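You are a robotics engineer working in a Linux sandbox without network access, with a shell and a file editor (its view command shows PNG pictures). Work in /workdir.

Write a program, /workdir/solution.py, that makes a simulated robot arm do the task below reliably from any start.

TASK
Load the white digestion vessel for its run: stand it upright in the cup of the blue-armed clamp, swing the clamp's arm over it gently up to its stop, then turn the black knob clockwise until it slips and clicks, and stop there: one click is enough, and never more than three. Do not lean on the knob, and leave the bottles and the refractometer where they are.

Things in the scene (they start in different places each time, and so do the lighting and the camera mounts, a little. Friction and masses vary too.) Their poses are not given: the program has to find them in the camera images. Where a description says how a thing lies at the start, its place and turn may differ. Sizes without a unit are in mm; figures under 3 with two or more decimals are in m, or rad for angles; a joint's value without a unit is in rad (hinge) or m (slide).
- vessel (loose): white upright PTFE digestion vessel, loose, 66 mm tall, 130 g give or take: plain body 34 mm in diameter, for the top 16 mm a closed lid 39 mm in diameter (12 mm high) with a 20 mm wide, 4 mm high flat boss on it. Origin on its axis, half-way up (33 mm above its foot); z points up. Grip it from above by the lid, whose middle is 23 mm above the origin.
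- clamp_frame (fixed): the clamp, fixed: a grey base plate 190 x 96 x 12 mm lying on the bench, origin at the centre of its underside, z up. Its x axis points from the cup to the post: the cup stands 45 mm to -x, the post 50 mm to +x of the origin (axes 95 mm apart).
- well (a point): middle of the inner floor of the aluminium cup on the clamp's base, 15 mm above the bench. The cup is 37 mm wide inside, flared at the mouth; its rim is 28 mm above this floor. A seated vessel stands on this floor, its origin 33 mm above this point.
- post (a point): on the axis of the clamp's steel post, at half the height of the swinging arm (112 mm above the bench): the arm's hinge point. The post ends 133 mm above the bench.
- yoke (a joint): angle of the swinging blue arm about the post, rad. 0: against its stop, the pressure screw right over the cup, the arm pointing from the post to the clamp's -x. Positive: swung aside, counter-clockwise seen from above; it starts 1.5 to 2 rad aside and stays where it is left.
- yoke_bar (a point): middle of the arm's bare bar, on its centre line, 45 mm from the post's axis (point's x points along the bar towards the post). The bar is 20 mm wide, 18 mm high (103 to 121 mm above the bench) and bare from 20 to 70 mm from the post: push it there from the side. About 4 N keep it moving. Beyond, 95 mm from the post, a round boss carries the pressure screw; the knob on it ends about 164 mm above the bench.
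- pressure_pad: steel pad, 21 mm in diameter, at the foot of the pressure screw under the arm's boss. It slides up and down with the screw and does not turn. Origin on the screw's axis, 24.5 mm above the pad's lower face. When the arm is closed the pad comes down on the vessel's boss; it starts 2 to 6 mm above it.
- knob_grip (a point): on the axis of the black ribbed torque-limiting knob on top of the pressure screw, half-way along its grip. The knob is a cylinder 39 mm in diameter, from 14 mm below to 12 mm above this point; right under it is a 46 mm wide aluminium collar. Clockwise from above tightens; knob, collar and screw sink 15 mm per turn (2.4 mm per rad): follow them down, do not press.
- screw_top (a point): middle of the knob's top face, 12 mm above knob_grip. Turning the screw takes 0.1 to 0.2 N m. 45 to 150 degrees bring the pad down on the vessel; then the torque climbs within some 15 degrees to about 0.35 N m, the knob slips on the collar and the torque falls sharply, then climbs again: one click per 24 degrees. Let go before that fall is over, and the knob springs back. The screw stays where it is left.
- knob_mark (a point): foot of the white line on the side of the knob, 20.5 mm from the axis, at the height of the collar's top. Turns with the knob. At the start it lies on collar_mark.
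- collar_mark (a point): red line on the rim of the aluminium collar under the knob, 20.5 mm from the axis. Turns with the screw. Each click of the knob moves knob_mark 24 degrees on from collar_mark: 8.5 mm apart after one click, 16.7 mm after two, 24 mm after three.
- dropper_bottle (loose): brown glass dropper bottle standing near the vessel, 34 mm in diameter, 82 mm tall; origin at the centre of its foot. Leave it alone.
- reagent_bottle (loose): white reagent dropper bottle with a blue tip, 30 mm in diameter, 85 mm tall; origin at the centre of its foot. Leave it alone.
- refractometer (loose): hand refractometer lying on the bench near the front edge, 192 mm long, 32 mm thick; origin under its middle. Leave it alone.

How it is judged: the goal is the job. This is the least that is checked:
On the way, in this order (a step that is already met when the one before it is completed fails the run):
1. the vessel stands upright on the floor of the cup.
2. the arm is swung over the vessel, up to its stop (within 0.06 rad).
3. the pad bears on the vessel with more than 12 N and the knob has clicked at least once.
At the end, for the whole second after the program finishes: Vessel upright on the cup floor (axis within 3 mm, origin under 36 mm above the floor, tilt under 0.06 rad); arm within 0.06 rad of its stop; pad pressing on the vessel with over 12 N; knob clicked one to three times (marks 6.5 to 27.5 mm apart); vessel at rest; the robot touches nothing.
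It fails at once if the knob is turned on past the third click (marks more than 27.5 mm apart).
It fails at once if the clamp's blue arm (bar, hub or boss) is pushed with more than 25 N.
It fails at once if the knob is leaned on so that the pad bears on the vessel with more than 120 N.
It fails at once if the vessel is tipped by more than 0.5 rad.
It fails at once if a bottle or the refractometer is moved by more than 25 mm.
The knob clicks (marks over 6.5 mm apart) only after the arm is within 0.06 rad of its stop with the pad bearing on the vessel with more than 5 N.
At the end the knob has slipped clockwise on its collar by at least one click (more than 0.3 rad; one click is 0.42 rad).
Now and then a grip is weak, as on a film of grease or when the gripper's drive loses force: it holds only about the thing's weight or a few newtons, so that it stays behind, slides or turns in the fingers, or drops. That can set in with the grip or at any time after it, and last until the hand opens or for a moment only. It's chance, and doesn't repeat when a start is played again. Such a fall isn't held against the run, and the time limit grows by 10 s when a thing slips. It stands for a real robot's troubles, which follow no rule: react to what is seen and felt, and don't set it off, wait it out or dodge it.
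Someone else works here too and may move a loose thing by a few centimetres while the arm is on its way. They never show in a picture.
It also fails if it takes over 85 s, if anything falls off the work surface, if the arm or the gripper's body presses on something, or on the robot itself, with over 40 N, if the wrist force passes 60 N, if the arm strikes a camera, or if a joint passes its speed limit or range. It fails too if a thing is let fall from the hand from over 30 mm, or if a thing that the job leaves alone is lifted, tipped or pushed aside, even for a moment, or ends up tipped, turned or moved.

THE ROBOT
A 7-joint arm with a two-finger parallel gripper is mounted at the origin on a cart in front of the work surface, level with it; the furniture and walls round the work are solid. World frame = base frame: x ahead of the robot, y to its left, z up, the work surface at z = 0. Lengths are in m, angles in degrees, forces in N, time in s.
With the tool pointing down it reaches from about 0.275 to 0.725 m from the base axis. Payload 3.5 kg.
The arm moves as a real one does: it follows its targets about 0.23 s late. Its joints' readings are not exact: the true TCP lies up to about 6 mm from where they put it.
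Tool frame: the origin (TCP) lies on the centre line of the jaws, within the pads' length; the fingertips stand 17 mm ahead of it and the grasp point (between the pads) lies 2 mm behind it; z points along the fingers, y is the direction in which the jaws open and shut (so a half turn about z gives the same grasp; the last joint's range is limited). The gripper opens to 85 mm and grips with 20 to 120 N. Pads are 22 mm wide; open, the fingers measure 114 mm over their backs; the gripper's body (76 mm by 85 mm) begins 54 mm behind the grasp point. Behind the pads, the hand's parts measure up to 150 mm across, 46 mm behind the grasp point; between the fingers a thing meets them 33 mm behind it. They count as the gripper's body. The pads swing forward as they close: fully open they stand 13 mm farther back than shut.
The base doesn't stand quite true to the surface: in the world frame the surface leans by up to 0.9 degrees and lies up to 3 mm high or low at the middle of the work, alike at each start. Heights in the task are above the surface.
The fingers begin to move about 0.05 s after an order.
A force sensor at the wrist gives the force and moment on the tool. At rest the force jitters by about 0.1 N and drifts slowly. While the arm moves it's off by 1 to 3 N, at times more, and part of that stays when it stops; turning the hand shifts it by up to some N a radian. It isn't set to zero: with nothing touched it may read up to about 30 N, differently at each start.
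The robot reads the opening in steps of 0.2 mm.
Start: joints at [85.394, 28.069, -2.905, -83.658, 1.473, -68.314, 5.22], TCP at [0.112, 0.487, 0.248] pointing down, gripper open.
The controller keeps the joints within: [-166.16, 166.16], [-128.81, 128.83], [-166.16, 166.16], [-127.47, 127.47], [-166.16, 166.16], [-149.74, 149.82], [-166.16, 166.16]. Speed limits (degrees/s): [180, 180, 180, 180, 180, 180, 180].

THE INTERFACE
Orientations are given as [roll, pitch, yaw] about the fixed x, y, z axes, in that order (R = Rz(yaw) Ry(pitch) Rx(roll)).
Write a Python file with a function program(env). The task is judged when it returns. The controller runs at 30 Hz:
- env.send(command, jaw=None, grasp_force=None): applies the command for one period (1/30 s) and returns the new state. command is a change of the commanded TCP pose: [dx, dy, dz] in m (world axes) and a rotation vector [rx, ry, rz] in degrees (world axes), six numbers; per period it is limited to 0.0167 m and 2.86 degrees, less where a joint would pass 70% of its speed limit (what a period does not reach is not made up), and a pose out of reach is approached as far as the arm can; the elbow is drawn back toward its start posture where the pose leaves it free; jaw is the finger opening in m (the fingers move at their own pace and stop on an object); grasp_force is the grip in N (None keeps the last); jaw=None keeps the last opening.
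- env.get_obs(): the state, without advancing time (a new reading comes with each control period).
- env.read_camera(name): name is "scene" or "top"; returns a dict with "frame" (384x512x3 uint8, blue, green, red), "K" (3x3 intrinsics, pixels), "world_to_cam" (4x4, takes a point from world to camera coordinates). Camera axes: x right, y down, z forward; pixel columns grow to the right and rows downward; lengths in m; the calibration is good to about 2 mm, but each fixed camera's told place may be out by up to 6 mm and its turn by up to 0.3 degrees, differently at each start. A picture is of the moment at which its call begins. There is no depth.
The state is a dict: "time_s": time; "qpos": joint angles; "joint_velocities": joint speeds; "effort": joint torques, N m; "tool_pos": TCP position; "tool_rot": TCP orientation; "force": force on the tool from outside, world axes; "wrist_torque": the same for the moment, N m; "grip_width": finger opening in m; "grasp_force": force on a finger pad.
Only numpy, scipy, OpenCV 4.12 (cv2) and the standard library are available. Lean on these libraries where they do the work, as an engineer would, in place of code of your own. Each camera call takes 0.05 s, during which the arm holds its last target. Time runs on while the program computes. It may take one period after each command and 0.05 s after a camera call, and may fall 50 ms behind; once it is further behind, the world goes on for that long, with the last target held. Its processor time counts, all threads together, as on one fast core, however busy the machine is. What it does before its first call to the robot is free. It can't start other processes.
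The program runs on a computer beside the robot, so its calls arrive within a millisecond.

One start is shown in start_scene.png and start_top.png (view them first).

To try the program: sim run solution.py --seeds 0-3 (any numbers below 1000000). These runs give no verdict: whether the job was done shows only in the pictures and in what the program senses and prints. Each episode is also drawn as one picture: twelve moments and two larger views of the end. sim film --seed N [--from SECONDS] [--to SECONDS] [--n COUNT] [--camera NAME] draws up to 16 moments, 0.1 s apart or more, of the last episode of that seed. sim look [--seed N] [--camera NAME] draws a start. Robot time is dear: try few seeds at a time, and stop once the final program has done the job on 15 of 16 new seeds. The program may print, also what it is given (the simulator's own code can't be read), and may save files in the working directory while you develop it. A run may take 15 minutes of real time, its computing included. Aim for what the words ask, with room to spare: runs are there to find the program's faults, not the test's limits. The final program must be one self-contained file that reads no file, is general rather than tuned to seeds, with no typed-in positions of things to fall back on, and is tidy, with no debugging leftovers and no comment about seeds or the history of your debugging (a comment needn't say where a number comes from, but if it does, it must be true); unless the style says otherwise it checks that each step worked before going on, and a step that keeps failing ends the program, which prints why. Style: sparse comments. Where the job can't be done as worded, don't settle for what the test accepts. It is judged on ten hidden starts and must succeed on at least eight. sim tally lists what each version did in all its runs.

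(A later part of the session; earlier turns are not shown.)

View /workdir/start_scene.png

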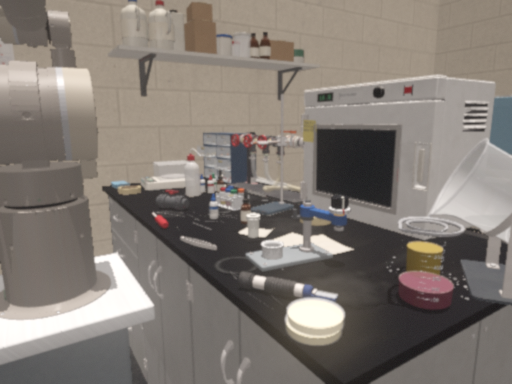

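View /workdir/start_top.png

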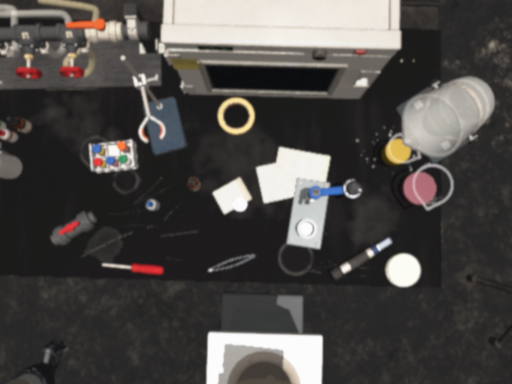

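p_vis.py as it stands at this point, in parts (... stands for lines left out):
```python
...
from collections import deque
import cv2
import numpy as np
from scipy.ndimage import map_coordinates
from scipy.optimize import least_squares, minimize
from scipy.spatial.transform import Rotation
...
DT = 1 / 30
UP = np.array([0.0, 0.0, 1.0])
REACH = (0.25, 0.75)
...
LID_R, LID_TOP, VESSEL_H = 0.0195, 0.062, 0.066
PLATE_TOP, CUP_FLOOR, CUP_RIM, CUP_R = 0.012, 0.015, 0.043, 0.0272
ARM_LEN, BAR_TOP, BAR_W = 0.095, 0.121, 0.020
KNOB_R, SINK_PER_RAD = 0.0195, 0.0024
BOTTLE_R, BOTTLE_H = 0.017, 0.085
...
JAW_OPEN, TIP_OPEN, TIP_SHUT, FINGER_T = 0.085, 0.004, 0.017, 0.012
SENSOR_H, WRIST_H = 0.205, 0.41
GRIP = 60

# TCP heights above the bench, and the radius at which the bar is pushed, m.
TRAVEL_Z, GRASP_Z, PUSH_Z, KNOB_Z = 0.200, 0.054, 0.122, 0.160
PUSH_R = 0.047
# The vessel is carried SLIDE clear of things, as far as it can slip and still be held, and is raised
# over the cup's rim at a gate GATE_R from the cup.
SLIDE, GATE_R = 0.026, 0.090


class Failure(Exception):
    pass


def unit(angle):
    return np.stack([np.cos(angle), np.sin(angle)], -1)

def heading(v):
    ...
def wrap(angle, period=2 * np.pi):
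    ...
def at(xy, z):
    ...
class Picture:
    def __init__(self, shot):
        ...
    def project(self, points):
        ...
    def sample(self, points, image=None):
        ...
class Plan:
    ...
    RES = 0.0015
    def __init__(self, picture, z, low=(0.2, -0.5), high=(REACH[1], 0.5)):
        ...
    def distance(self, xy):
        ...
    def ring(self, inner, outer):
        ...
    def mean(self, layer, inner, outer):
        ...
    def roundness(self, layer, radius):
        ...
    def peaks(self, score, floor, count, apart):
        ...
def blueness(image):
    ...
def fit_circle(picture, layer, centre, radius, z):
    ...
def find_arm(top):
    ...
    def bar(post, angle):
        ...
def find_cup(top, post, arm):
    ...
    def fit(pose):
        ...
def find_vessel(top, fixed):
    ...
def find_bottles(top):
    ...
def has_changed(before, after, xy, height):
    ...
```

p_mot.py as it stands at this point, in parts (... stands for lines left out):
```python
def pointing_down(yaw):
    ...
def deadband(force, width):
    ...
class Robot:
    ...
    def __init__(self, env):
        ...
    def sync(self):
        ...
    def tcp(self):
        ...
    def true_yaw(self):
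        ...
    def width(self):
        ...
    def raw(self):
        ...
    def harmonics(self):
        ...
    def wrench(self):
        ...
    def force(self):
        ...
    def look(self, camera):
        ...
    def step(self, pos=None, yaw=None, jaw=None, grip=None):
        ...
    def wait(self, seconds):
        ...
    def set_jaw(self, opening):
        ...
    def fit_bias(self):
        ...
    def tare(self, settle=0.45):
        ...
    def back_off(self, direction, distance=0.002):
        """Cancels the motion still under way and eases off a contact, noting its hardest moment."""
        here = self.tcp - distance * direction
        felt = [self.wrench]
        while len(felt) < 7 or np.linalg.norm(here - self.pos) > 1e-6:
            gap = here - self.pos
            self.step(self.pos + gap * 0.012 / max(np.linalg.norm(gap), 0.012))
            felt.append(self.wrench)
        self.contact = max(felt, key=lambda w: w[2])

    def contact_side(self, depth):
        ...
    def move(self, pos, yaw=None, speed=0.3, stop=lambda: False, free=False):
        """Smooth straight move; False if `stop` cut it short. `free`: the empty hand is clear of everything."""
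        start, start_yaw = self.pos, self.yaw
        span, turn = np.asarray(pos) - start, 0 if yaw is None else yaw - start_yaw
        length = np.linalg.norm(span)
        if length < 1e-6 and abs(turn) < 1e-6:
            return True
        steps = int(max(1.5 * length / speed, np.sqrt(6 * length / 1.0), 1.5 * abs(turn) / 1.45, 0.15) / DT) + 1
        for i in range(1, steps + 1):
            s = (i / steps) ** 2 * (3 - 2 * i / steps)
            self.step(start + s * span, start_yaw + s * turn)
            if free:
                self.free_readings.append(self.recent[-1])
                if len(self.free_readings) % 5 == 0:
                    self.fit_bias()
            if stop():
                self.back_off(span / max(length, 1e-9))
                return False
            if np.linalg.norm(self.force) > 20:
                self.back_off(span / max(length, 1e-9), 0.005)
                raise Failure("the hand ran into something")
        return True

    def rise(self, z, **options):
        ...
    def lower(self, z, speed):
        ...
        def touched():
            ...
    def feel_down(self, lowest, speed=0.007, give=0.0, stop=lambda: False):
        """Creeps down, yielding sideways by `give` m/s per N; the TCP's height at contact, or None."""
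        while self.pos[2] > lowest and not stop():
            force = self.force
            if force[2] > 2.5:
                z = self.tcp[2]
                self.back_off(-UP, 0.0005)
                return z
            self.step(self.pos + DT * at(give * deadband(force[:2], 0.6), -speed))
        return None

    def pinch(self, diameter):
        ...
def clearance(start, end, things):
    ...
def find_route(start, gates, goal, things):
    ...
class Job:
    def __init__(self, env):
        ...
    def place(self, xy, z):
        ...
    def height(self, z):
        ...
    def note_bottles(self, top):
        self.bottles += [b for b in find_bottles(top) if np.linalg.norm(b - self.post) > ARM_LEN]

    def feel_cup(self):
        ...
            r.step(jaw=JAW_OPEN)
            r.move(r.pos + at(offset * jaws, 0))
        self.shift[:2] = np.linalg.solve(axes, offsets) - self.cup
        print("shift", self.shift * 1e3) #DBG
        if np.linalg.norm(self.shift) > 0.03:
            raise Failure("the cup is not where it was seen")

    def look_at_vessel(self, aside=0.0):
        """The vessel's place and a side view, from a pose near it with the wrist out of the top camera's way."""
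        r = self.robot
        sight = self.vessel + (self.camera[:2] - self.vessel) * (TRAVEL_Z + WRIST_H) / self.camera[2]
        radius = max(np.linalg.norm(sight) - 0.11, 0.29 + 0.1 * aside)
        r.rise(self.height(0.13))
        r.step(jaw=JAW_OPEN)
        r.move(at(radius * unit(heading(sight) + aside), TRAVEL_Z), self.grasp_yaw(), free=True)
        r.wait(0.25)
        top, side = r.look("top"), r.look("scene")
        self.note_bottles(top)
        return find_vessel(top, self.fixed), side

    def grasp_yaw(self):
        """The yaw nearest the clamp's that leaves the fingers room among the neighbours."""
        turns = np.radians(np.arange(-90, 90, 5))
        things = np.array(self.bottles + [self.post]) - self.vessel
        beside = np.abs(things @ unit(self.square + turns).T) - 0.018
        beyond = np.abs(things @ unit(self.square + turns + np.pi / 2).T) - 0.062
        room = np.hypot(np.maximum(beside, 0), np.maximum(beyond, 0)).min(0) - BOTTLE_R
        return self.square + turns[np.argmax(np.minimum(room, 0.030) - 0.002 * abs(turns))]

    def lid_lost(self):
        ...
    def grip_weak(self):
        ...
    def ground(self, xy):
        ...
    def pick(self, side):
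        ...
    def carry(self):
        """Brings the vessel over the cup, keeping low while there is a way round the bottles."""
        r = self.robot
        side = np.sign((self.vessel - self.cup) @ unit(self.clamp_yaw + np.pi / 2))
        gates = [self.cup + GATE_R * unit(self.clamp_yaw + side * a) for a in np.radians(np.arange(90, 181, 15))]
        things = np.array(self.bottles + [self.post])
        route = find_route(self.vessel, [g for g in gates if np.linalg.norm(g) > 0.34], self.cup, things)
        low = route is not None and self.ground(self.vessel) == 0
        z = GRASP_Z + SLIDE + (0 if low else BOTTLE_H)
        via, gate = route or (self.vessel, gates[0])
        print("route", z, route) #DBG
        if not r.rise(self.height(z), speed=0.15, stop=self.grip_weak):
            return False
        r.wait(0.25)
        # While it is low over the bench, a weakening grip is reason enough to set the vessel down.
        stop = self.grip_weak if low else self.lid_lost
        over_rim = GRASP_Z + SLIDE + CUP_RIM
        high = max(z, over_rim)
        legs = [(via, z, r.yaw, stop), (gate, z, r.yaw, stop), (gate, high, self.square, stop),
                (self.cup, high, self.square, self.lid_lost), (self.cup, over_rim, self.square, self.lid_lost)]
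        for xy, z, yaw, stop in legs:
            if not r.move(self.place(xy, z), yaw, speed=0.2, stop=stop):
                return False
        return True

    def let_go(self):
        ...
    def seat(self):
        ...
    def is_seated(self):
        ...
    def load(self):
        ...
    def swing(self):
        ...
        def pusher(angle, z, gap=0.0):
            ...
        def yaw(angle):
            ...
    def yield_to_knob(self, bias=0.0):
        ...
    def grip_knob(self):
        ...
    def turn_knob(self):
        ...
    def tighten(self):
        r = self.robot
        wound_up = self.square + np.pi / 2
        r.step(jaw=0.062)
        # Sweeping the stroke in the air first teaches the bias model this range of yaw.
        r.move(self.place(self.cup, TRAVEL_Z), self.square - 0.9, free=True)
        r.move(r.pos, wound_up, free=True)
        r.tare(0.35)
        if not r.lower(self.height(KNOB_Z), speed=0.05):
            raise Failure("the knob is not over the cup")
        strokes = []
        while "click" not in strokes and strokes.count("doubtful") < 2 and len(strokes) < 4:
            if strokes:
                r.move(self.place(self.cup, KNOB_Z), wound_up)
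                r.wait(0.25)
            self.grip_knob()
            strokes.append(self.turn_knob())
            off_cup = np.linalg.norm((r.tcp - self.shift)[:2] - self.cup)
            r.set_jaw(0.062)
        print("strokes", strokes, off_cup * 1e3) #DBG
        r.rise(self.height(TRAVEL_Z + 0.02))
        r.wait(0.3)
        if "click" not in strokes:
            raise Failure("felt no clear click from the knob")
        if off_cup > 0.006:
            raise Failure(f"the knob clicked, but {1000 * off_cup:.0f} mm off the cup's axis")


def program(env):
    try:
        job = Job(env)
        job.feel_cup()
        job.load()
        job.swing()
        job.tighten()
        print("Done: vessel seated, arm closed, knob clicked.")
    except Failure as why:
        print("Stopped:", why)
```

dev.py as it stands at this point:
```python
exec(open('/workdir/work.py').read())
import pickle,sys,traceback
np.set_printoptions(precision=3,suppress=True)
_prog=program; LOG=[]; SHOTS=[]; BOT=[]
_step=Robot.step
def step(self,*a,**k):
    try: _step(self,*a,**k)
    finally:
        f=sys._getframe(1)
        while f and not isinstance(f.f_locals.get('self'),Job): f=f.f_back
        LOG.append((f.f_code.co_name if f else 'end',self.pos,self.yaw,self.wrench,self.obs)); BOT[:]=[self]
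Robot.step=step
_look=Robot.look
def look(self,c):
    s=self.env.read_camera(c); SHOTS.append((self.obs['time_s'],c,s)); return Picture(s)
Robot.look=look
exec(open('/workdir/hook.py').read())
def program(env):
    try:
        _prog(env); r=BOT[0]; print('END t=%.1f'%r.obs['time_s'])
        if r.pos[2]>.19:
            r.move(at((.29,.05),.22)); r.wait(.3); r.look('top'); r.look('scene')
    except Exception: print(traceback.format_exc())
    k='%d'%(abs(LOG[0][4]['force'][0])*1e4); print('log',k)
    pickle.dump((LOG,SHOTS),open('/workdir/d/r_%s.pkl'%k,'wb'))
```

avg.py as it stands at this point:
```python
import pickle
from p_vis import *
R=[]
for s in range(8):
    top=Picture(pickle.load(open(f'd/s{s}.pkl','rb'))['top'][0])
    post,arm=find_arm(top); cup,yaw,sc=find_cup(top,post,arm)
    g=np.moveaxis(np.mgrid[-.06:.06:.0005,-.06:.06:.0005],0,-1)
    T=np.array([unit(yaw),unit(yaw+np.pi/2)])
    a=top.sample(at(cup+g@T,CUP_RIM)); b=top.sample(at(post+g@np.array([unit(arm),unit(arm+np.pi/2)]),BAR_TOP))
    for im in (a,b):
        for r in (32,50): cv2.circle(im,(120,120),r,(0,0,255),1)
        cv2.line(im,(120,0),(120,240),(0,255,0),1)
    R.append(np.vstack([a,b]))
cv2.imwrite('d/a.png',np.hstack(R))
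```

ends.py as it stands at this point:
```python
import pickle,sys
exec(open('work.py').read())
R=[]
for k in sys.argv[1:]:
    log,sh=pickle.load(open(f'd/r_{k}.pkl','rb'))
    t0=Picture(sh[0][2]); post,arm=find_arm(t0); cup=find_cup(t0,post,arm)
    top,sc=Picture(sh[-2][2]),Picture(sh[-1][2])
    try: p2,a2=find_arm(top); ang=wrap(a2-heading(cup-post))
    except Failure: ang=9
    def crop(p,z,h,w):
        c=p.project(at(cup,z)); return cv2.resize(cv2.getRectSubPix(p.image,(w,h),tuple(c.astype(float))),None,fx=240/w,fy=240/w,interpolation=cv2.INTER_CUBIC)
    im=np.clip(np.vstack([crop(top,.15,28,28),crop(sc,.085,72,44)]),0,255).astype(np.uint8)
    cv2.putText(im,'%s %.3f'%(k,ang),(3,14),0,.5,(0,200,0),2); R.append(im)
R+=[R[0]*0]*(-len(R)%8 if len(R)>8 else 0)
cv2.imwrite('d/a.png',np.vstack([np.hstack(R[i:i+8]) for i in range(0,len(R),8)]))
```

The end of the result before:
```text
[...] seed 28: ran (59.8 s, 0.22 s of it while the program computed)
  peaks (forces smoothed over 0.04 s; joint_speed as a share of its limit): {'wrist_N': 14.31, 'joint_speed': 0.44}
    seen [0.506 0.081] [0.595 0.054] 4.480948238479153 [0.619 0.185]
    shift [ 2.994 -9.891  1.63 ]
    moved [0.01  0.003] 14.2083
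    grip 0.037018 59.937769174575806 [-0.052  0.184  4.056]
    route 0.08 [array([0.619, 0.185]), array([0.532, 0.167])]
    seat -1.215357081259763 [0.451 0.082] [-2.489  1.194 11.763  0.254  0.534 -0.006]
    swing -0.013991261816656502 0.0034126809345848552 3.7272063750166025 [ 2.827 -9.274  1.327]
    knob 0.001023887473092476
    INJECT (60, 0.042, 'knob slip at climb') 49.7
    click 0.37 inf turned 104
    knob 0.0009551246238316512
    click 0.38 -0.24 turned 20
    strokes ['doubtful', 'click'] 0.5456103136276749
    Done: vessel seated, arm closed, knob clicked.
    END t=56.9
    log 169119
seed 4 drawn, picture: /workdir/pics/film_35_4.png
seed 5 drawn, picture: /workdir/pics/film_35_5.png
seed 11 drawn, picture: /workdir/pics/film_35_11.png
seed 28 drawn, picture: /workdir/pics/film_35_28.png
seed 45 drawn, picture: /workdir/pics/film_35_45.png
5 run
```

```bash
cd /workdir; python3 - <<'E'
def rep(s,a,b):
    assert s.count(a)==1,(s.count(a),a); return s.replace(a,b)
s=open('p_vis.py').read()
a=s.index("# The vessel is carried"); b=s.index("class Failure")
s=s[:a]+'''
# Carrying, m: the vessel can slip by SLIDE and still be held; at LIFT the fingers pass over a dropped one;
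# it is raised over the cup's rim at a gate GATE_R from the cup.
SLIDE, LIFT, GATE_R = 0.026, 0.036, 0.090


'''+s[b:]
open('p_vis.py','w').write(s)
s=open('p_mot.py').read()
s=rep(s,"z = GRASP_Z + SLIDE + (0 if low else BOTTLE_H)","z = GRASP_Z + (LIFT if low else BOTTLE_H + SLIDE)")
a=s.index("    def look_at_vessel"); b=s.index("    def grasp_yaw")
s=s[:a]+'''    def stand_back(self, xy, yaw=None, aside=0.0):
        """Goes to a pose near xy from which the wrist does not hide it from the top camera."""
        sight = xy + (self.camera[:2] - xy) * (TRAVEL_Z + WRIST_H) / self.camera[2]
        radius = max(np.linalg.norm(sight) - 0.11, 0.29 + 0.1 * aside)
        self.robot.move(at(radius * unit(heading(sight) + aside), TRAVEL_Z), yaw, free=True)
        self.robot.wait(0.25)

    def look_at_vessel(self, aside=0.0):
        """The vessel's place, or None, and a side view of that moment."""
        r = self.robot
        r.rise(self.height(0.13))
        r.step(jaw=JAW_OPEN)
        self.stand_back(self.vessel, self.grasp_yaw(), aside)
        top, side = r.look("top"), r.look("scene")
        self.note_bottles(top)
        return find_vessel(top, self.fixed), side

'''+s[b:]
s=rep(s,'''            off_cup = np.linalg.norm((r.tcp - self.shift)[:2] - self.cup)
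''','')
a=s.index('        print("strokes"'); b=s.index("def program")
s=s[:a]+'''        print("strokes", strokes) #DBG
        r.rise(self.height(TRAVEL_Z + 0.01))
        if "click" not in strokes:
            raise Failure("felt no clear click from the knob")

    def check_closed(self):
        self.stand_back(self.cup)
        _, arm = find_arm(self.robot.look("top"))
        angle = wrap(arm - self.clamp_yaw - np.pi)
        if abs(angle) > 0.06:
            raise Failure(f"the arm stands {angle:.2f} rad from its stop")
        return angle


'''+s[b:]
s=rep(s,'''        print("Done: vessel seated, arm closed, knob clicked.")''','''        print(f"Done: vessel seated, knob clicked, arm seen {job.check_closed():.3f} rad from its stop.")''')
s=rep(s,'''        self.bottles += [b''','''        """Earlier sightings are kept, since the arm may be hiding a bottle now."""
        self.bottles += [b''')
open('p_mot.py','w').write(s)
E
cat p_vis.py p_mot.py > work.py; grep -v '#DBG' work.py > solution.py
cat > hook.py <<'E'
_fc=Job.feel_cup
def fc(self):
    for k in ('cup','post','vessel'): setattr(self,k,getattr(self,k)+[0,0.008])
    _fc(self)
    for k in ('cup','post','vessel'): setattr(self,k,getattr(self,k)-[0,0.008])
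    self.shift[1]+=.008
Job.feel_cup=fc
E
sim run dev.py --seeds 1 | grep -v printed
python3 - <<'E'
import pickle
exec(open('work.py').read())
for s,k in ((2,'6054'),(3,'84299')):
    d=pickle.load(open(f'd/s{s}.pkl','rb')); log,sh=pickle.load(open(f'd/r_{k}.pkl','rb'))
    top=Picture(d['top'][0]); post,arm=find_arm(top); cup=find_cup(top,post,arm); v=find_vessel(top,[cup])
    after=[x for x in sh if x[1]=='scene'][0][2]
    print(s,has_changed(Picture(d['scene'][0]),Picture(after),v,.066),has_changed(Picture(d['scene'][0]),Picture(after),v,.025))
E
```

```text
seed 1: ran (7.42 s, 0.13 s of it while the program computed)
  peaks (forces smoothed over 0.04 s; joint_speed as a share of its limit): {'wrist_N': 52.79, 'joint_speed': 0.3}
    seen [ 0.557 -0.042] [ 0.646 -0.017] 5.2951280267842105 [0.567 0.209]
    Stopped: the hand ran into something
    END t=6.1
    log 28155
seed 1 drawn, picture: /workdir/pics/film_36_1.png
1 run
change 254 513
change 124 266
2 True True
change 114 450
change 80 234
3 True True
```

```bash
cd /workdir; python3 - <<'E'
import pickle,numpy as np
np.set_printoptions(precision=2,suppress=True,linewidth=160)
log,sh=pickle.load(open('d/r_28155.pkl','rb'))
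for l in log[-50:]:
    o=l[4]; print(l[0],'%.2f'%o['time_s'],l[1]*1e3,o['tool_pos']*1e3,l[3],'%.1f'%o['grasp_force'])
E
```

```text
feel_cup 4.48 [556.91 -33.11  62.45] [557.55 -31.44  62.53] [-0.33  0.04  0.04 -0.    0.01 -0.01] 0.0
feel_cup 4.52 [556.66 -33.76  62.45] [557.82 -31.49  62.7 ] [-0.05  0.04  0.08  0.01  0.02  0.  ] 0.0
feel_cup 4.55 [556.56 -34.03  62.45] [558.18 -31.58  62.82] [ 0.42  0.19  0.11  0.   -0.02 -0.01] 0.0
feel_cup 4.58 [556.56 -34.03  61.92] [558.2  -31.78  62.86] [ 0.14  0.11  0.15  0.01 -0.01 -0.01] 0.0
feel_cup 4.62 [556.56 -34.03  61.38] [558.08 -32.08  62.9 ] [-0.06  0.1   0.    0.01  0.   -0.01] 0.0
feel_cup 4.65 [556.56 -34.03  60.85] [558.01 -32.49  63.  ] [ 0.17 -0.21  0.21  0.01 -0.    0.01] 0.0
feel_cup 4.68 [556.56 -34.03  60.32] [557.93 -32.96  63.07] [ 0.1  -0.03  0.07 -0.01  0.02 -0.  ] 0.0
feel_cup 4.72 [556.56 -34.03  59.78] [557.8  -33.37  63.02] [ 0.13 -0.07  0.14 -0.02  0.    0.  ] 0.0
feel_cup 4.75 [556.56 -34.03  59.25] [557.52 -33.65  62.82] [ 0.24  0.11  0.3  -0.02  0.    0.  ] 0.0
feel_cup 4.78 [556.56 -34.03  58.72] [557.15 -33.8   62.49] [ 0.09 -0.04  0.06 -0.01 -0.   -0.  ] 0.0
feel_cup 4.82 [556.56 -34.03  58.18] [556.78 -33.86  62.1 ] [0.02 0.19 0.04 0.   0.01 0.  ] 0.0
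feel_cup 4.85 [556.56 -34.03  57.65] [556.61 -33.87  61.74] [ 0.06  0.08  0.18 -0.01  0.01 -0.01] 0.0
feel_cup 4.88 [556.56 -34.03  57.12] [556.75 -33.87  61.45] [ 0.07 -0.08  0.14 -0.02  0.    0.  ] 0.0
feel_cup 4.92 [556.56 -34.03  56.58] [557.   -33.88  61.2 ] [ 0.13  0.01  0.08 -0.01 -0.01 -0.  ] 0.0
feel_cup 4.95 [556.56 -34.03  56.05] [557.19 -33.88  60.92] [ 0.05 -0.26  0.14 -0.01  0.   -0.  ] 0.0
feel_cup 4.98 [556.56 -34.03  55.52] [557.32 -33.89  60.63] [-0.11 -0.39  0.34 -0.01 -0.02 -0.01] 0.0
feel_cup 5.02 [556.56 -34.03  54.98] [557.43 -33.89  60.34] [-0.01 -0.16  0.3  -0.01 -0.01 -0.  ] 0.0
feel_cup 5.05 [556.56 -34.03  54.45] [557.56 -33.91  60.03] [-0.13 -0.04  0.39 -0.02  0.01  0.01] 0.0
feel_cup 5.08 [556.56 -34.03  53.92] [557.66 -33.93  59.59] [-0.02  0.19  0.42 -0.   -0.01 -0.  ] 0.0
feel_cup 5.12 [556.56 -34.03  53.38] [557.62 -33.94  58.95] [ 0.18 -0.    0.45  0.   -0.01 -0.  ] 0.0
feel_cup 5.15 [556.56 -34.03  52.85] [557.49 -33.94  58.21] [ 0.14 -0.01  0.46 -0.    0.   -0.  ] 0.0
feel_cup 5.18 [556.56 -34.03  52.32] [557.36 -33.94  57.46] [ 0.02  0.13  0.53 -0.   -0.01  0.01] 0.0
feel_cup 5.22 [556.56 -34.03  51.78] [557.25 -33.94  56.74] [ 0.08  0.26  0.23 -0.01 -0.01 -0.  ] 0.0
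feel_cup 5.25 [556.56 -34.03  51.25] [557.17 -33.94  56.05] [-0.05  0.27 -0.14 -0.01 -0.    0.  ] 0.0
feel_cup 5.28 [556.56 -34.03  50.72] [557.1  -33.95  55.38] [-0.07  0.05 -0.05  0.01 -0.    0.01] 0.0
feel_cup 5.32 [556.56 -34.03  50.18] [557.07 -33.97  54.76] [-0.06  0.05  0.39 -0.   -0.01  0.01] 0.0
feel_cup 5.35 [556.56 -34.03  49.65] [557.05 -33.98  54.17] [-0.01 -0.17  0.18 -0.01 -0.01  0.  ] 0.0
feel_cup 5.38 [556.56 -34.03  49.12] [557.05 -33.99  53.6 ] [-0.06 -0.09  0.15  0.   -0.01  0.01] 0.0
feel_cup 5.42 [556.56 -34.03  48.58] [557.04 -34.    53.04] [ 0.11 -0.11  0.04 -0.    0.    0.01] 0.0
feel_cup 5.45 [556.56 -34.03  48.05] [557.04 -34.01  52.48] [ 0.   -0.17  0.15  0.01 -0.   -0.  ] 0.0
feel_cup 5.48 [556.56 -34.03  47.52] [557.03 -34.01  51.93] [-0.03  0.07  0.17 -0.    0.   -0.  ] 0.0
feel_cup 5.52 [556.56 -34.03  46.98] [557.03 -34.01  51.38] [ 0.05 -0.1   0.44 -0.01 -0.02  0.  ] 0.0
feel_cup 5.55 [556.56 -34.03  46.45] [557.02 -34.01  50.83] [ 0.21 -0.07  0.29 -0.01  0.   -0.01] 0.0
feel_cup 5.58 [556.56 -34.03  45.92] [557.02 -34.01  50.28] [ 0.03  0.03  0.24 -0.02 -0.01 -0.01] 0.0
feel_cup 5.62 [556.56 -34.03  45.38] [557.01 -34.02  49.74] [-0.17  0.11  0.15  0.   -0.02  0.01] 0.0
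feel_cup 5.65 [556.56 -34.03  44.85] [557.01 -34.02  49.2 ] [-0.04 -0.03 -0.1  -0.    0.   -0.  ] 0.0
feel_cup 5.68 [556.56 -34.03  44.32] [557.03 -34.07  48.74] [-1.75  2.53 12.48 -0.01  0.1  -0.01] 6.7
feel_cup 5.72 [557.03 -34.07  49.24] [557.11 -34.04  48.77] [-3.69  2.17  9.78  0.03  0.59 -0.14] 4.6
feel_cup 5.75 [557.03 -34.07  49.24] [557.14 -34.06  48.66] [-5.66  4.08 19.74 -0.05  0.91 -0.21] 9.8
feel_cup 5.78 [557.03 -34.07  49.24] [557.16 -34.07  48.64] [-6.26  4.76 22.06  0.04  0.97 -0.2 ] 11.0
feel_cup 5.82 [557.03 -34.07  49.24] [557.16 -34.07  48.63] [-6.79  4.8  21.8   0.07  1.05 -0.23] 10.8
feel_cup 5.85 [557.03 -34.07  49.24] [557.21 -34.07  48.6 ] [-8.2   5.6  25.58  0.07  1.33 -0.29] 12.7
feel_cup 5.88 [557.03 -34.07  49.24] [557.19 -34.06  48.62] [-7.76  4.98 22.64  0.05  1.24 -0.27] 11.2
feel_cup 5.92 [557.03 -34.07  49.66] [557.17 -34.06  48.65] [-6.98  4.22 20.18  0.03  1.12 -0.26] 10.1
feel_cup 5.95 [557.17 -34.06  43.65] [557.16 -34.05  48.7 ] [-6.16  3.66 15.8   0.07  0.99 -0.22] 7.8
feel_cup 5.98 [557.17 -34.06  43.65] [557.15 -34.04  48.73] [-5.67  3.05 14.03  0.06  0.9  -0.2 ] 6.9
feel_cup 6.02 [557.17 -34.06  43.65] [557.15 -34.05  48.73] [-5.33  3.37 14.18  0.08  0.87 -0.18] 7.0
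feel_cup 6.05 [557.17 -34.06  43.65] [557.14 -34.06  48.69] [-5.62  3.91 18.23  0.03  0.87 -0.2 ] 9.0
feel_cup 6.08 [557.17 -34.06  43.65] [557.17 -34.06  48.66] [-6.71  4.35 20.99  0.03  1.08 -0.24] 10.3
feel_cup 6.12 [557.17 -34.06  43.65] [557.23 -34.07  48.6 ] [-9.06  5.68 25.43  0.07  1.49 -0.33] 12.6
```

```bash
cd /workdir; python3 - <<'E'
def rep(s,a,b):
    assert s.count(a)==1,(s.count(a),a); return s.replace(a,b)
s=open('p_mot.py').read()
s=rep(s,'''        while len(felt) < 7 or np.linalg.norm(here - self.pos) > 1e-6:
            gap = here - self.pos
''','''        for i in range(25):
            gap = here - self.pos
            if i >= 6 and np.linalg.norm(gap) < 1e-6 and np.linalg.norm(self.force) < 8:
                break
''')
s=rep(s,"self.back_off(span / max(length, 1e-9), 0.005)","self.back_off(-self.force / np.linalg.norm(self.force), 0.005)")
s=rep(s,"self.back_off(-UP, 0.0005)","self.back_off(-UP, 0.0005 + 0.05 * speed)")
open('p_mot.py','w').write(s)
E
cat p_vis.py p_mot.py > work.py; grep -v '#DBG' work.py > solution.py; sim run dev.py --seeds 1 | grep -v printed; : > hook.py; cat solution.py
```

```text
seed 1: ran (60.96 s, 0.23 s of it while the program computed)
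  peaks (forces smoothed over 0.04 s; joint_speed as a share of its limit): {'wrist_N': 24.05, 'joint_speed': 0.49}
    seen [ 0.557 -0.042] [ 0.646 -0.017] 5.2951280267842105 [0.567 0.209]
    pinch 74.4 -1.2
    pinch 53.8 0.6
    shift [  6.477 -19.214   1.78 ]
    moved [-0.02   0.002] 16.75
    change 0 425
    change 0 204
    grip 0.037018 59.79581952095032 [-0.887  0.84   6.073]
    route 0.09 [array([0.567, 0.209]), array([0.532, 0.045])]
    seat -0.6286401201251873 [ 0.379 -0.038] [-2.16   1.194  8.888  0.279  0.389 -0.018]
    swing 0.0007887432391100067 0.01682437872374337 3.779593007757342 [ 6.258 -6.494 -2.151]
    pinch 43.0 1.1
    knob 0.001998442569713859
    kgrip 0.037184 59.28567409515381 [-0.144  0.502  7.366]
    click 0.38 -0.25 turned 159
    strokes ['click']
    Done: vessel seated, knob clicked, arm seen 0.009 rad from its stop.
    END t=58.3
    log 28155
seed 1 drawn, picture: /workdir/pics/film_37_1.png
1 run
"""Loads the digestion vessel into its clamp, closes the arm and tightens the knob to one click."""
from collections import deque

import cv2
import numpy as np
from scipy.ndimage import map_coordinates
from scipy.optimize import least_squares, minimize
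from scipy.spatial.transform import Rotation

cv2.setNumThreads(1)

DT = 1 / 30
UP = np.array([0.0, 0.0, 1.0])
REACH = (0.25, 0.75)

# Sizes and heights above the bench, m.
LID_R, LID_TOP, VESSEL_H = 0.0195, 0.062, 0.066
PLATE_TOP, CUP_FLOOR, CUP_RIM, CUP_R = 0.012, 0.015, 0.043, 0.0272
ARM_LEN, BAR_TOP, BAR_W = 0.095, 0.121, 0.020
KNOB_R, SINK_PER_RAD = 0.0195, 0.0024
BOTTLE_R, BOTTLE_H = 0.017, 0.085

# The hand, m and N.
JAW_OPEN, TIP_OPEN, TIP_SHUT, FINGER_T = 0.085, 0.004, 0.017, 0.012
SENSOR_H, WRIST_H = 0.205, 0.41
GRIP = 60

# TCP heights above the bench, and the radius at which the bar is pushed, m.
TRAVEL_Z, GRASP_Z, PUSH_Z, KNOB_Z = 0.200, 0.054, 0.122, 0.160
PUSH_R = 0.047

# Carrying, m: the vessel can slip by SLIDE and still be held; at LIFT the fingers pass over a dropped one;
# it is raised over the cup's rim at a gate GATE_R from the cup.
SLIDE, LIFT, GATE_R = 0.026, 0.036, 0.090


class Failure(Exception):
    pass


def unit(angle):
    return np.stack([np.cos(angle), np.sin(angle)], -1)


def heading(v):
    return np.arctan2(v[1], v[0])


def wrap(angle, period=2 * np.pi):
    return (angle + period / 2) % period - period / 2


def at(xy, z):
    xy = np.asarray(xy, float)
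    return np.concatenate([xy, np.full(xy.shape[:-1] + (1,), z)], -1)


# ---------------------------------------------------------------- vision

class Picture:
    def __init__(self, shot):
        self.image = shot["frame"].astype(np.float32)
        self.light = 255 * (self.image / 255) ** 2.2
        self.origin = np.linalg.inv(shot["world_to_cam"])[:3, 3]
        self.P = np.asarray(shot["K"]) @ np.asarray(shot["world_to_cam"])[:3]

    def project(self, points):
        h = points @ self.P[:, :3].T + self.P[:, 3]
        return h[..., :2] / h[..., 2:]

    def sample(self, points, image=None):
        image = self.image if image is None else image
        uv = self.project(points)[..., ::-1].reshape(-1, 2).T
        layers = np.atleast_3d(image).transpose(2, 0, 1)
        values = np.stack([map_coordinates(c, uv, order=1, mode="nearest") for c in layers], -1)
        return values.reshape(points.shape[:-1] + image.shape[2:])


class Plan:
    """The picture redrawn to scale on a level plane: rows run along x, columns along y."""
    RES = 0.0015

    def __init__(self, picture, z, low=(0.2, -0.5), high=(REACH[1], 0.5)):
        self.low = np.array(low)
        rows, cols = np.ceil((np.array(high) - self.low) / self.RES).astype(int)
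        to_world = np.array([[0, self.RES, low[0]], [self.RES, 0, low[1]], [0, 0, z], [0, 0, 1]])
        self.image = cv2.warpPerspective(picture.image, picture.P @ to_world, (cols, rows),
                                         flags=cv2.INTER_CUBIC | cv2.WARP_INVERSE_MAP)
        self.xy = self.low + self.RES * np.moveaxis(np.indices((rows, cols), np.float32), 0, -1)
        radius = self.distance((0, 0))
        self.in_reach = (radius > REACH[0]) & (radius < REACH[1])

    def distance(self, xy):
        return np.hypot(self.xy[..., 0] - xy[0], self.xy[..., 1] - xy[1])

    def ring(self, inner, outer):
        n = int(outer / self.RES) + 1
        offset = self.RES * np.mgrid[-n:n + 1, -n:n + 1]
        r = np.hypot(*offset)
        return ((r >= inner) & (r <= outer)).astype(np.float32), offset / np.maximum(r, 1e-9)

    def mean(self, layer, inner, outer):
        ring, _ = self.ring(inner, outer)
        return cv2.filter2D(layer.astype(np.float32), -1, ring / ring.sum())

    def roundness(self, layer, radius):
        """Near 1 at the centre of a disc brighter than its surround, however faint its edge."""
        grad = [cv2.Sobel(layer, -1, 0, 1) / 8, cv2.Sobel(layer, -1, 1, 0) / 8]
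        size = np.hypot(*grad) + 0.4
        ring, outward = self.ring(radius - 0.002, radius + 0.002)
        return -sum(cv2.filter2D(g / size, -1, (ring * o / ring.sum()).astype(np.float32))
                    for g, o in zip(grad, outward))

    def peaks(self, score, floor, count, apart):
        score, found = score * self.in_reach, []
        while len(found) < count:
            i = np.unravel_index(np.argmax(score), score.shape)
            if score[i] <= floor:
                break
            found.append((self.xy[i].astype(float), float(score[i])))
            score[self.distance(self.xy[i]) < apart] = 0
        return found


def blueness(image):
    b, g, r = np.moveaxis(image, -1, 0)
    return np.clip((b - r - 25) / 60, 0, 1) * (b > g + 15)


def fit_circle(picture, layer, centre, radius, z):
    """Centre and radius of a bright disc, from its steepest edge along each spoke."""
    spokes = unit(np.linspace(0, 2 * np.pi, 48, endpoint=False))
    steps = radius + np.arange(-0.006, 0.0061, 0.0005)
    for _ in range(2):
        profile = picture.sample(at(centre + spokes[:, None] * steps[:, None], z), layer)
        drop = np.clip(profile[:, :-2] - profile[:, 2:], 0, None) ** 3 + 1e-9
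        edge = centre + spokes * (drop @ steps[1:-1] / drop.sum(1))[:, None]
        fit = least_squares(lambda p: np.linalg.norm(edge - p[:2], axis=1) - p[2], [*centre, radius],
                            loss="soft_l1", f_scale=0.0005).x
        centre = fit[:2]
    return centre, fit[2]


def find_arm(top):
    """Axis of the post and heading of the blue arm."""
    plan = Plan(top, BAR_TOP)
    blue = blueness(plan.image).astype(np.float32)
    hubs = plan.mean(blue, 0.011, 0.015) - plan.mean(blue, 0, 0.005)
    angles = np.radians(np.arange(0, 360, 2.0))
    along, across = np.meshgrid(np.arange(0.024, 0.062, 0.003), [-0.007, 0, 0.007, -0.014, 0.014])
    weight = np.array([1, 1, 1, -1.5, -1.5]) / 3
    layer = blueness(top.image)

    def bar(post, angle):
        u, v = (unit(angle + turn)[..., None, None, :] for turn in (0, np.pi / 2))
        return top.sample(at(post + along[..., None] * u + across[..., None] * v, BAR_TOP), layer).mean(-1) @ weight

    found = []
    for post, score in plan.peaks(hubs, 0.1, 4, 0.012):
        bars = bar(post, angles)
        found.append((min(score, bars.max()), post, angles[bars.argmax()]))
    score, post, angle = max(found, key=lambda f: f[0], default=(0, None, None))
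    if score < 0.3:
        raise Failure("cannot see the clamp's blue arm")
    tint = top.image[..., 0] - top.image[..., 2]
    post, _ = fit_circle(top, -tint, post, 0.008, BAR_TOP + 0.006)
    near = angle + np.radians(np.arange(-12, 12.1, 0.5))
    bars = bar(post, near)
    peak = np.clip(bars - 0.7 * bars.max(), 0, None)
    return post, near @ peak / peak.sum()


def find_cup(top, post, arm):
    """Axis of the cup, from the outlines of the base plate and the cup's rim."""
    spokes = unit(np.linspace(0, 2 * np.pi, 40, endpoint=False))
    x, y = np.linspace(-0.045, 0.135, 25), np.linspace(-0.043, 0.043, 15)
    points = np.vstack([at(np.c_[x, np.full(25, side * 0.048)], PLATE_TOP) for side in (1, -1)]
                       + [at(np.c_[np.full(15, -0.050), y], PLATE_TOP), at(CUP_R * spokes, CUP_RIM)])
    normals = np.vstack([np.tile([0, 1], (50, 1)), np.tile([1, 0], (15, 1)), spokes])

    def fit(pose):
        turn = np.array([unit(pose[2]), unit(pose[2] + np.pi / 2)])
        p = np.c_[pose[:2] + points[:, :2] @ turn, points[:, 2]]
        d = at(0.002 * normals @ turn, 0)
        inside, outside = top.sample(np.stack([p - d, p + d]), top.light)
        return np.sqrt(np.linalg.norm(inside - outside, axis=1)).mean()

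    poses = [np.r_[post + ARM_LEN * unit(a), a + np.pi] for a in arm - np.arange(1.3, 2.2, 0.015)]
    start = max(poses, key=fit)
    simplex = start + np.vstack([np.zeros(3), np.diag([0.002, 0.002, 0.02])])
    best = minimize(lambda p: -fit(p), start, method="Nelder-Mead",
                    options=dict(initial_simplex=simplex, xatol=1e-4, fatol=1e-2))
    cup = best.x[:2]
    if -best.fun < 4 or abs(np.linalg.norm(post - cup) - ARM_LEN) > 0.010:
        raise Failure("cannot see the clamp's cup")
    return cup


def find_vessel(top, fixed):
    """Axis of the vessel if it is seen standing clear of the `fixed` points, else None."""
    plan = Plan(top, LID_TOP)
    blue, _, red = cv2.split(plan.image)
    darkest = cv2.erode(plan.image.min(2), plan.ring(0, LID_R - 0.005)[0].astype(np.uint8))
    allowed = darkest > 0.5 * np.percentile(top.image[..., 0], 99.5)
    for xy in fixed:
        allowed &= plan.distance(xy) > 0.04
    # On cream paper the lid shows mainly by being bluer.
    score = np.maximum(plan.roundness(blue, LID_R), plan.roundness(2 * blue - red, LID_R))
    for xy, _ in plan.peaks(score * allowed, 0.7, 2, 0.02):
        xy, radius = fit_circle(top, 2 * top.light[..., 0] - top.light[..., 2], xy, LID_R, LID_TOP)
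        if abs(radius - LID_R) < 0.002:
            return xy
    return None


def find_bottles(top):
    """Axes of whatever looks like the brown bottle or the blue-tipped one."""
    plan = Plan(top, 0.060)
    b, g, r = cv2.split(plan.image)
    brown = np.clip((r - g) / (r + 20) - 0.08, 0, 0.2) * (r < 170) * (g >= b - 3)
    score = plan.mean(brown, 0.009, 0.016) - 2 * plan.mean(brown, 0.021, 0.026) - plan.mean(brown, 0, 0.005)
    found = plan.peaks(score, 0.04, 4, 0.03)
    plan = Plan(top, 0.075)
    blue = blueness(plan.image)
    shoulder = plan.mean(np.clip(plan.image.min(2) / 120, 0, 1), 0.008, 0.013)
    found += plan.peaks((plan.mean(blue, 0, 0.005) - 3 * plan.mean(blue, 0.010, 0.030)) * shoulder, 0.35, 4, 0.03)
    return [xy for xy, _ in found]


def has_changed(before, after, xy, height):
    """Whether a white thing has come or gone at xy between two side views; shadows do not count."""
    corners = before.project(np.array([[*(xy + 0.026 * unit(a)), z] for a in np.arange(0, 6.2, 0.5)
                                       for z in (0, height)]))
    (u0, v0), (u1, v1) = np.maximum(corners.min(0), 0).astype(int), corners.max(0).astype(int) + 1
    a, b = (p.image[v0:v1, u0:u1].mean(2) for p in (before, after))
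    changed = (np.minimum(a, b) < 0.5 * np.maximum(a, b)) & (abs(a - b) > 50)
    return changed.mean() > 0.05


# ---------------------------------------------------------------- robot

def pointing_down(yaw):
    return Rotation.from_euler("xyz", [np.pi, 0, yaw])


def deadband(force, width):
    return force - np.clip(force, -width, width)


class Robot:
    """Tool-down motion, with the wrist sensor's bias modelled as a function of yaw."""

    def __init__(self, env):
        self.env = env
        self.obs = env.get_obs()
        self.yaw = 0.0
        self.sync()
        self.free_readings = []
        self.bias = np.vstack([self.raw, np.zeros((2, 6))])
        self.recent = deque(maxlen=6)
        self.trail = deque(maxlen=15)
        self.contact = np.zeros(6)

    def sync(self):
        """Takes the pose read at rest as the commanded one."""
        self.pos, self.yaw = self.tcp, self.true_yaw
        self.rot = Rotation.from_euler("xyz", self.obs["tool_rot"], degrees=True)

    @property
    def tcp(self):
        return np.array(self.obs["tool_pos"])

    @property
    def true_yaw(self):
        return self.yaw + wrap(np.radians(self.obs["tool_rot"][2]) - self.yaw)

    @property
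    def width(self):
        return self.obs["grip_width"]

    @property
    def raw(self):
        return np.r_[self.obs["force"], self.obs["wrist_torque"]]

    @property
    def harmonics(self):
        return np.r_[1, unit(np.radians(self.obs["tool_rot"][2]))]

    @property
    def wrench(self):
        return self.raw - self.harmonics @ self.bias

    @property
    def force(self):
        return self.wrench[:3]

    def look(self, camera):
        return Picture(self.env.read_camera(camera))

    def step(self, pos=None, yaw=None, jaw=None, grip=None):
        pos = self.pos if pos is None else np.array(pos)
        yaw = self.yaw if yaw is None else yaw
        rot = pointing_down(yaw)
        turn = (rot * self.rot.inv()).as_rotvec(degrees=True)
        self.obs = self.env.send(np.r_[pos - self.pos, turn], jaw, grip)
        self.pos, self.yaw, self.rot = pos, yaw, rot
        self.recent.append(np.r_[self.harmonics, self.raw])
        self.trail.append(pos)
        if np.linalg.norm(np.array(self.trail) - self.tcp, axis=1).min() > 0.025:
            raise Failure("the arm is not following its commands")

    def wait(self, seconds):
        for _ in range(round(seconds / DT)):
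            self.step()

    def set_jaw(self, opening):
        self.step(jaw=opening)
        for _ in range(25):
            if abs(self.width - opening) < 0.002:
                break
            self.step()

    def fit_bias(self):
        data = np.array(self.free_readings)
        ridge = np.diag([0, 0.05, 0.05])
        self.bias = np.linalg.solve(data[:, :3].T @ data[:, :3] + ridge, data[:, :3].T @ data[:, 3:])

    def tare(self, settle=0.45):
        self.wait(settle)
        self.fit_bias()
        mean = np.mean(self.recent, 0)
        self.bias[0] += mean[3:] - mean[:3] @ self.bias

    def back_off(self, direction, distance=0.002):
        """Cancels the motion still under way and eases off a contact, noting its hardest moment."""
        here = self.tcp - distance * direction
        felt = [self.wrench]
        for i in range(25):
            gap = here - self.pos
            if i >= 6 and np.linalg.norm(gap) < 1e-6 and np.linalg.norm(self.force) < 8:
                break
            self.step(self.pos + gap * 0.012 / max(np.linalg.norm(gap), 0.012))
            felt.append(self.wrench)
        self.contact = max(felt, key=lambda w: w[2])

    def contact_side(self, depth):
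        """Level direction from the tool's axis to the last contact from below, `depth` under the TCP."""
        fx, fy, fz, mx, my, _ = self.contact
        if fz < 9:  # a glancing touch: too light for the moment to tell
< truncated lines 373-476 >
... [self.cup, self.post, self.post + ARM_LEN * unit(self.arm)]
        self.vessel = find_vessel(top, self.fixed)
        if self.vessel is None:
            raise Failure("cannot see the vessel")
        self.bottles = []
        self.note_bottles(top)
        # From the camera's idea of a place, with heights above the bench, to the arm's.
        self.shift = np.zeros(3)

    def place(self, xy, z):
        return at(xy, z) + self.shift

    def height(self, z):
        return z + self.shift[2]

    def note_bottles(self, top):
        """Earlier sightings are kept, since the arm may be hiding a bottle now."""
        self.bottles += [b for b in find_bottles(top) if np.linalg.norm(b - self.post) > ARM_LEN]

    def feel_cup(self):
        """Measures the camera-to-arm error by touching the clamp's base and cup."""
        r = self.robot
        r.move(at(self.cup, TRAVEL_Z + 0.02), self.square, speed=0.4, free=True)
        r.move(at(self.cup, CUP_RIM + 0.018), free=True)
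        r.tare(0.6)
        r.sync()
        r.move(at(self.cup, r.pos[2]), self.square)
        for _ in range(3):
            if r.feel_down(PLATE_TOP + TIP_OPEN + 0.009, speed=0.016) is None:
                break
            jaws = unit(r.yaw + np.pi / 2)
            r.rise(r.pos[2] + 0.004)
            r.move(r.pos + at(0.010 * jaws * np.sign(r.contact_side(0) @ jaws), 0))
        else:
            raise Failure("cannot get the fingers round the cup")
        z = r.feel_down(PLATE_TOP + TIP_OPEN - 0.014)
        if z is None:
            raise Failure("did not feel the clamp's base")
        self.shift[2] = z - PLATE_TOP - TIP_OPEN
        r.rise(self.height(0.040))
        axes, offsets = [], []
        for turn in (0, np.pi / 4):
            r.move(r.pos, self.square + turn, free=True)
            r.tare()
            jaws, here = unit(r.yaw + np.pi / 2), r.tcp[:2]
            offset = r.pinch(2 * CUP_R)
            if offset is None:
                raise Failure("did not feel the cup")
            axes.append(jaws)
            offsets.append(here @ jaws + offset)
            r.step(jaw=JAW_OPEN)
            r.move(r.pos + at(offset * jaws, 0))
        self.shift[:2] = np.linalg.solve(axes, offsets) - self.cup
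        if np.linalg.norm(self.shift) > 0.03:
            raise Failure("the cup is not where it was seen")

    def stand_back(self, xy, yaw=None, aside=0.0):
        """Goes to a pose near xy from which the wrist does not hide it from the top camera."""
        sight = xy + (self.camera[:2] - xy) * (TRAVEL_Z + WRIST_H) / self.camera[2]
        radius = max(np.linalg.norm(sight) - 0.11, 0.29 + 0.1 * aside)
        self.robot.move(at(radius * unit(heading(sight) + aside), TRAVEL_Z), yaw, free=True)
        self.robot.wait(0.25)

    def look_at_vessel(self, aside=0.0):
        """The vessel's place, or None, and a side view of that moment."""
        r = self.robot
        r.rise(self.height(0.13))
        r.step(jaw=JAW_OPEN)
        self.stand_back(self.vessel, self.grasp_yaw(), aside)
        top, side = r.look("top"), r.look("scene")
        self.note_bottles(top)
        return find_vessel(top, self.fixed), side

    def grasp_yaw(self):
        """The yaw nearest the clamp's that leaves the fingers room among the neighbours."""
        turns = np.radians(np.arange(-90, 90, 5))
        things = np.array(self.bottles + [self.post]) - self.vessel
        beside = np.abs(things @ unit(self.square + turns).T) - 0.018
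        beyond = np.abs(things @ unit(self.square + turns + np.pi / 2).T) - 0.062
        room = np.hypot(np.maximum(beside, 0), np.maximum(beyond, 0)).min(0) - BOTTLE_R
        return self.square + turns[np.argmax(np.minimum(room, 0.030) - 0.002 * abs(turns))]

    def lid_lost(self):
        return abs(self.robot.width - 0.0375) > 0.003

    def grip_weak(self):
        return self.lid_lost() or self.robot.obs["grasp_force"] < 0.7 * GRIP

    def ground(self, xy):
        """Height of what a vessel at xy stands on."""
        x, y = np.array([unit(self.clamp_yaw), unit(self.clamp_yaw + np.pi / 2)]) @ (xy - self.cup)
        return PLATE_TOP if abs(x - 0.045) < 0.095 and abs(y) < 0.048 else 0.0

    def pick(self, side):
        """Grips the lid; False if the vessel has moved since the side view was taken, or is missed."""
        r = self.robot
        r.move(self.place(self.vessel, 0.115), self.grasp_yaw(), free=True)
        r.tare(0.35)
        if (has_changed(side, r.look("scene"), self.vessel, VESSEL_H)
                or not r.lower(self.height(GRASP_Z + self.ground(self.vessel)), speed=0.07)
                or has_changed(side, r.look("scene"), self.vessel, 0.025)):
            return False
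        for opening in np.arange(r.width, 0.034, -0.002):
            r.step(jaw=opening, grip=GRIP)
        r.step(jaw=0)
        r.wait(0.25)
        return not self.grip_weak()

    def carry(self):
        """Brings the vessel over the cup, keeping low while there is a way round the bottles."""
        r = self.robot
        side = np.sign((self.vessel - self.cup) @ unit(self.clamp_yaw + np.pi / 2))
        gates = [self.cup + GATE_R * unit(self.clamp_yaw + side * a) for a in np.radians(np.arange(90, 181, 15))]
        things = np.array(self.bottles + [self.post])
        route = find_route(self.vessel, [g for g in gates if np.linalg.norm(g) > 0.34], self.cup, things)
        low = route is not None and self.ground(self.vessel) == 0
        z = GRASP_Z + (LIFT if low else BOTTLE_H + SLIDE)
        via, gate = route or (self.vessel, gates[0])
        if not r.rise(self.height(z), speed=0.15, stop=self.grip_weak):
            return False
        r.wait(0.25)
        # While it is low over the bench, a weakening grip is reason enough to set the vessel down.
        stop = self.grip_weak if low else self.lid_lost
        over_rim = GRASP_Z + SLIDE + CUP_RIM
        high = max(z, over_rim)
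        legs = [(via, z, r.yaw, stop), (gate, z, r.yaw, stop), (gate, high, self.square, stop),
                (self.cup, high, self.square, self.lid_lost), (self.cup, over_rim, self.square, self.lid_lost)]
        for xy, z, yaw, stop in legs:
            if not r.move(self.place(xy, z), yaw, speed=0.2, stop=stop):
                return False
        return True

    def let_go(self):
        """Sets down whatever is still in the fingers and opens them."""
        r = self.robot
        if not self.lid_lost() and r.pos[2] > self.height(GRASP_Z + 0.002):
            r.feel_down(self.height(GRASP_Z - 0.004), speed=0.015, stop=self.lid_lost)
        r.set_jaw(max(r.width, 0.052))

    def seat(self):
        """Lowers the vessel into the cup and lets go; True if it was felt to land at the floor's height."""
        r = self.robot
        floor = self.height(GRASP_Z + CUP_FLOOR)
        r.tare(0.35)
        touches = []
        for nudge in (0.003, 0.0025, 0.002, 0.002, 0.0015):
            z = (r.feel_down(floor + 0.004, speed=0.014, give=0.001, stop=self.lid_lost)
                 or r.feel_down(floor - 0.010, give=0.001, stop=self.lid_lost))
            if z is None or z < floor + 0.012 or self.lid_lost():
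                break
            # A vessel that has slid down in the fingers meets the floor early: level, or walled in.
            maybe_floor = z < floor + SLIDE
            if maybe_floor and touches and abs(z - touches[-1][2]) < 0.0005:
                break
            touches.append(at(r.pos[:2], z))
            r.rise(r.pos[2] + 0.002)
            r.move(r.pos - at(nudge * r.contact_side(GRASP_Z), 0))
            r.wait(0.25)
            if maybe_floor and np.linalg.norm(r.force[:2]) > 2.5:
                r.move(at(touches[-1][:2], r.pos[2]))
                r.feel_down(floor - 0.010, give=0.001)
                break
        else:
            # Still caught in the flare: where it got deepest, let it slide in between slack fingers.
            deepest = min(touches, key=lambda p: p[2])
            r.move(at(deepest[:2], r.pos[2]))
            r.feel_down(deepest[2], give=0.001)
            r.set_jaw(0.044)
            r.wait(0.3)
        landed = z is not None and abs(z - floor) < 0.006 and not self.lid_lost()
        r.set_jaw(0.06)
        return landed

    def is_seated(self):
        """Feels with the shut fingers whether the vessel's top is where a seated one's would be."""
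        r = self.robot
        top = CUP_FLOOR + VESSEL_H + TIP_SHUT
        r.rise(self.height(top + 0.035))
        r.step(jaw=0)
        r.move(self.place(self.cup, top + 0.035), self.square)
        r.tare()
        z = r.feel_down(self.height(top - 0.006), speed=0.014)
        return z is not None and z < self.height(top + 0.004)

    def load(self):
        r = self.robot
        for _ in range(5):
            seen, side = self.look_at_vessel()
            if seen is None and np.linalg.norm(self.vessel - self.cup) < GATE_R / 2 and self.is_seated():
                return
            if seen is None:
                seen, side = self.look_at_vessel(aside=0.7)
            if seen is None:
                raise Failure("the vessel is neither standing on the bench nor in the cup")
            self.vessel = seen
            if not (self.pick(side) and self.carry()):
                self.let_go()
            elif self.seat() or self.is_seated():
                return
            self.vessel = r.tcp[:2] - self.shift[:2]
        raise Failure("could not get the vessel into the cup")

    def swing(self):
        """Pushes the bar round with the shut fingers until it meets its stop."""
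        r = self.robot
        closed = self.clamp_yaw + np.pi

        def pusher(angle, z, gap=0.0):
            along, behind = unit(closed + angle), unit(closed + angle + np.pi / 2)
            return self.place(self.post + PUSH_R * along + (BAR_W / 2 + FINGER_T + gap) * behind, z)

        def yaw(angle):
            return min(self.square + angle, heading(self.cup) + 2.3)

        angle = wrap(self.arm - closed)
        r.rise(self.height(TRAVEL_Z), free=True)
        r.step(jaw=0)
        r.move(pusher(angle, TRAVEL_Z, 0.010), yaw(angle), free=True)
        r.tare(0.35)
        if not r.lower(self.height(PUSH_Z), speed=0.08):
            raise Failure("no room for the fingers beside the bar")
        r.move(pusher(angle, PUSH_Z), speed=0.03)
        drag, rate = deque([4.0], maxlen=30), 0.0
        while angle > -0.25:
            rate = min(rate + 0.03, np.interp(angle, [0.04, 0.4], [0.08, 0.45]))
            angle -= rate * DT
            r.step(pusher(angle, PUSH_Z), yaw(angle))
            behind = unit(closed + angle + np.pi / 2)
            push = r.force[:2] @ behind
            if angle > 0.12:
                drag.append(push)
            if np.linalg.norm(r.force) > 17 or (angle < 0.12 and push > np.median(drag) + 4):
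                break
        reached = r.true_yaw - self.square
        r.back_off(at(-behind, 0), 0.005)
        r.rise(self.height(TRAVEL_Z))
        if abs(reached) > 0.14:
            raise Failure(f"the arm did not meet its stop (pushed to {reached:.2f} rad)")

    def yield_to_knob(self, bias=0.0):
        return DT * np.array([0.0005, 0.0005, 0.00025]) * deadband(self.robot.force + bias, 0.5)

    def grip_knob(self):
        r = self.robot
        r.tare(0.2)
        offset = r.pinch(2 * KNOB_R)
        if offset is None:
            raise Failure("did not feel the knob")
        r.move(r.pos + at(offset * unit(r.yaw + np.pi / 2), 0))
        r.wait(0.15)
        for opening in [*np.linspace(r.width, 0.036, 10), *np.zeros(8)]:
            r.step(r.pos + self.yield_to_knob(), jaw=opening, grip=GRIP)
        if abs(r.width - 2 * KNOB_R) > 0.005:
            raise Failure("the fingers are not on the knob")

    def turn_knob(self):
        """One clockwise stroke: "click", "doubtful" if the torque climbed and went without a snap, or "none".

        A real click drags the hand onward, so the torque reverses; slipping fingers cannot fake that.
        """
        r = self.robot
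        to_stop = at(2 * unit(self.clamp_yaw + np.pi / 2), 0)
        start, rate, peak, trough = r.yaw, 0.0, 0.0, np.inf
        climbed_at = fell_at = None
        torques = deque(maxlen=12)
        while r.obs["qpos"][6] < 150 and start - r.yaw < 3.7 and np.linalg.norm(r.force) < 22:
            torque = r.wrench[5]
            torques.append(torque)
            peak = max(peak, torque)
            if climbed_at is None and np.mean(list(torques)[-3:]) > 0.3:
                climbed_at = r.true_yaw
            if fell_at is None and peak > 0.27 and torque < peak - 0.2:
                fell_at = r.true_yaw
            if fell_at is not None:
                trough = min(trough, torque)
                if (trough < -0.08 and torque > trough + 0.06) or fell_at - r.true_yaw > 0.25:
                    break
            elif (r.obs["grasp_force"] < 0.7 * GRIP or (start - r.yaw > 0.4 and max(torques) < 0.07)
                  or (climbed_at is not None and climbed_at - r.true_yaw > 0.6)):
                break
            rate = min(rate + 0.05, 0.45 if climbed_at is None else 0.3)
            sink = SINK_PER_RAD * rate if climbed_at is None else 0
            r.step(r.pos + self.yield_to_knob(to_stop) - DT * sink * UP, r.yaw - rate * DT)
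        for _ in range(10):
            r.step(r.pos + self.yield_to_knob())
            trough = min(trough, r.wrench[5])
        return "none" if peak < 0.27 else "click" if trough < -0.08 else "doubtful"

    def tighten(self):
        r = self.robot
        wound_up = self.square + np.pi / 2
        r.step(jaw=0.062)
        # Sweeping the stroke in the air first teaches the bias model this range of yaw.
        r.move(self.place(self.cup, TRAVEL_Z), self.square - 0.9, free=True)
        r.move(r.pos, wound_up, free=True)
        r.tare(0.35)
        if not r.lower(self.height(KNOB_Z), speed=0.05):
            raise Failure("the knob is not over the cup")
        strokes = []
        while "click" not in strokes and strokes.count("doubtful") < 2 and len(strokes) < 4:
            if strokes:
                r.move(self.place(self.cup, KNOB_Z), wound_up)
                r.wait(0.25)
            self.grip_knob()
            strokes.append(self.turn_knob())
            r.set_jaw(0.062)
        r.rise(self.height(TRAVEL_Z + 0.01))
        if "click" not in strokes:
            raise Failure("felt no clear click from the knob")

    def check_closed(self):
        self.stand_back(self.cup)
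        _, arm = find_arm(self.robot.look("top"))
        angle = wrap(arm - self.clamp_yaw - np.pi)
        if abs(angle) > 0.06:
            raise Failure(f"the arm stands {angle:.2f} rad from its stop")
        return angle


def program(env):
    try:
        job = Job(env)
        job.feel_cup()
        job.load()
        job.swing()
        job.tighten()
        print(f"Done: vessel seated, knob clicked, arm seen {job.check_closed():.3f} rad from its stop.")
    except Failure as why:
        print("Stopped:", why)
```

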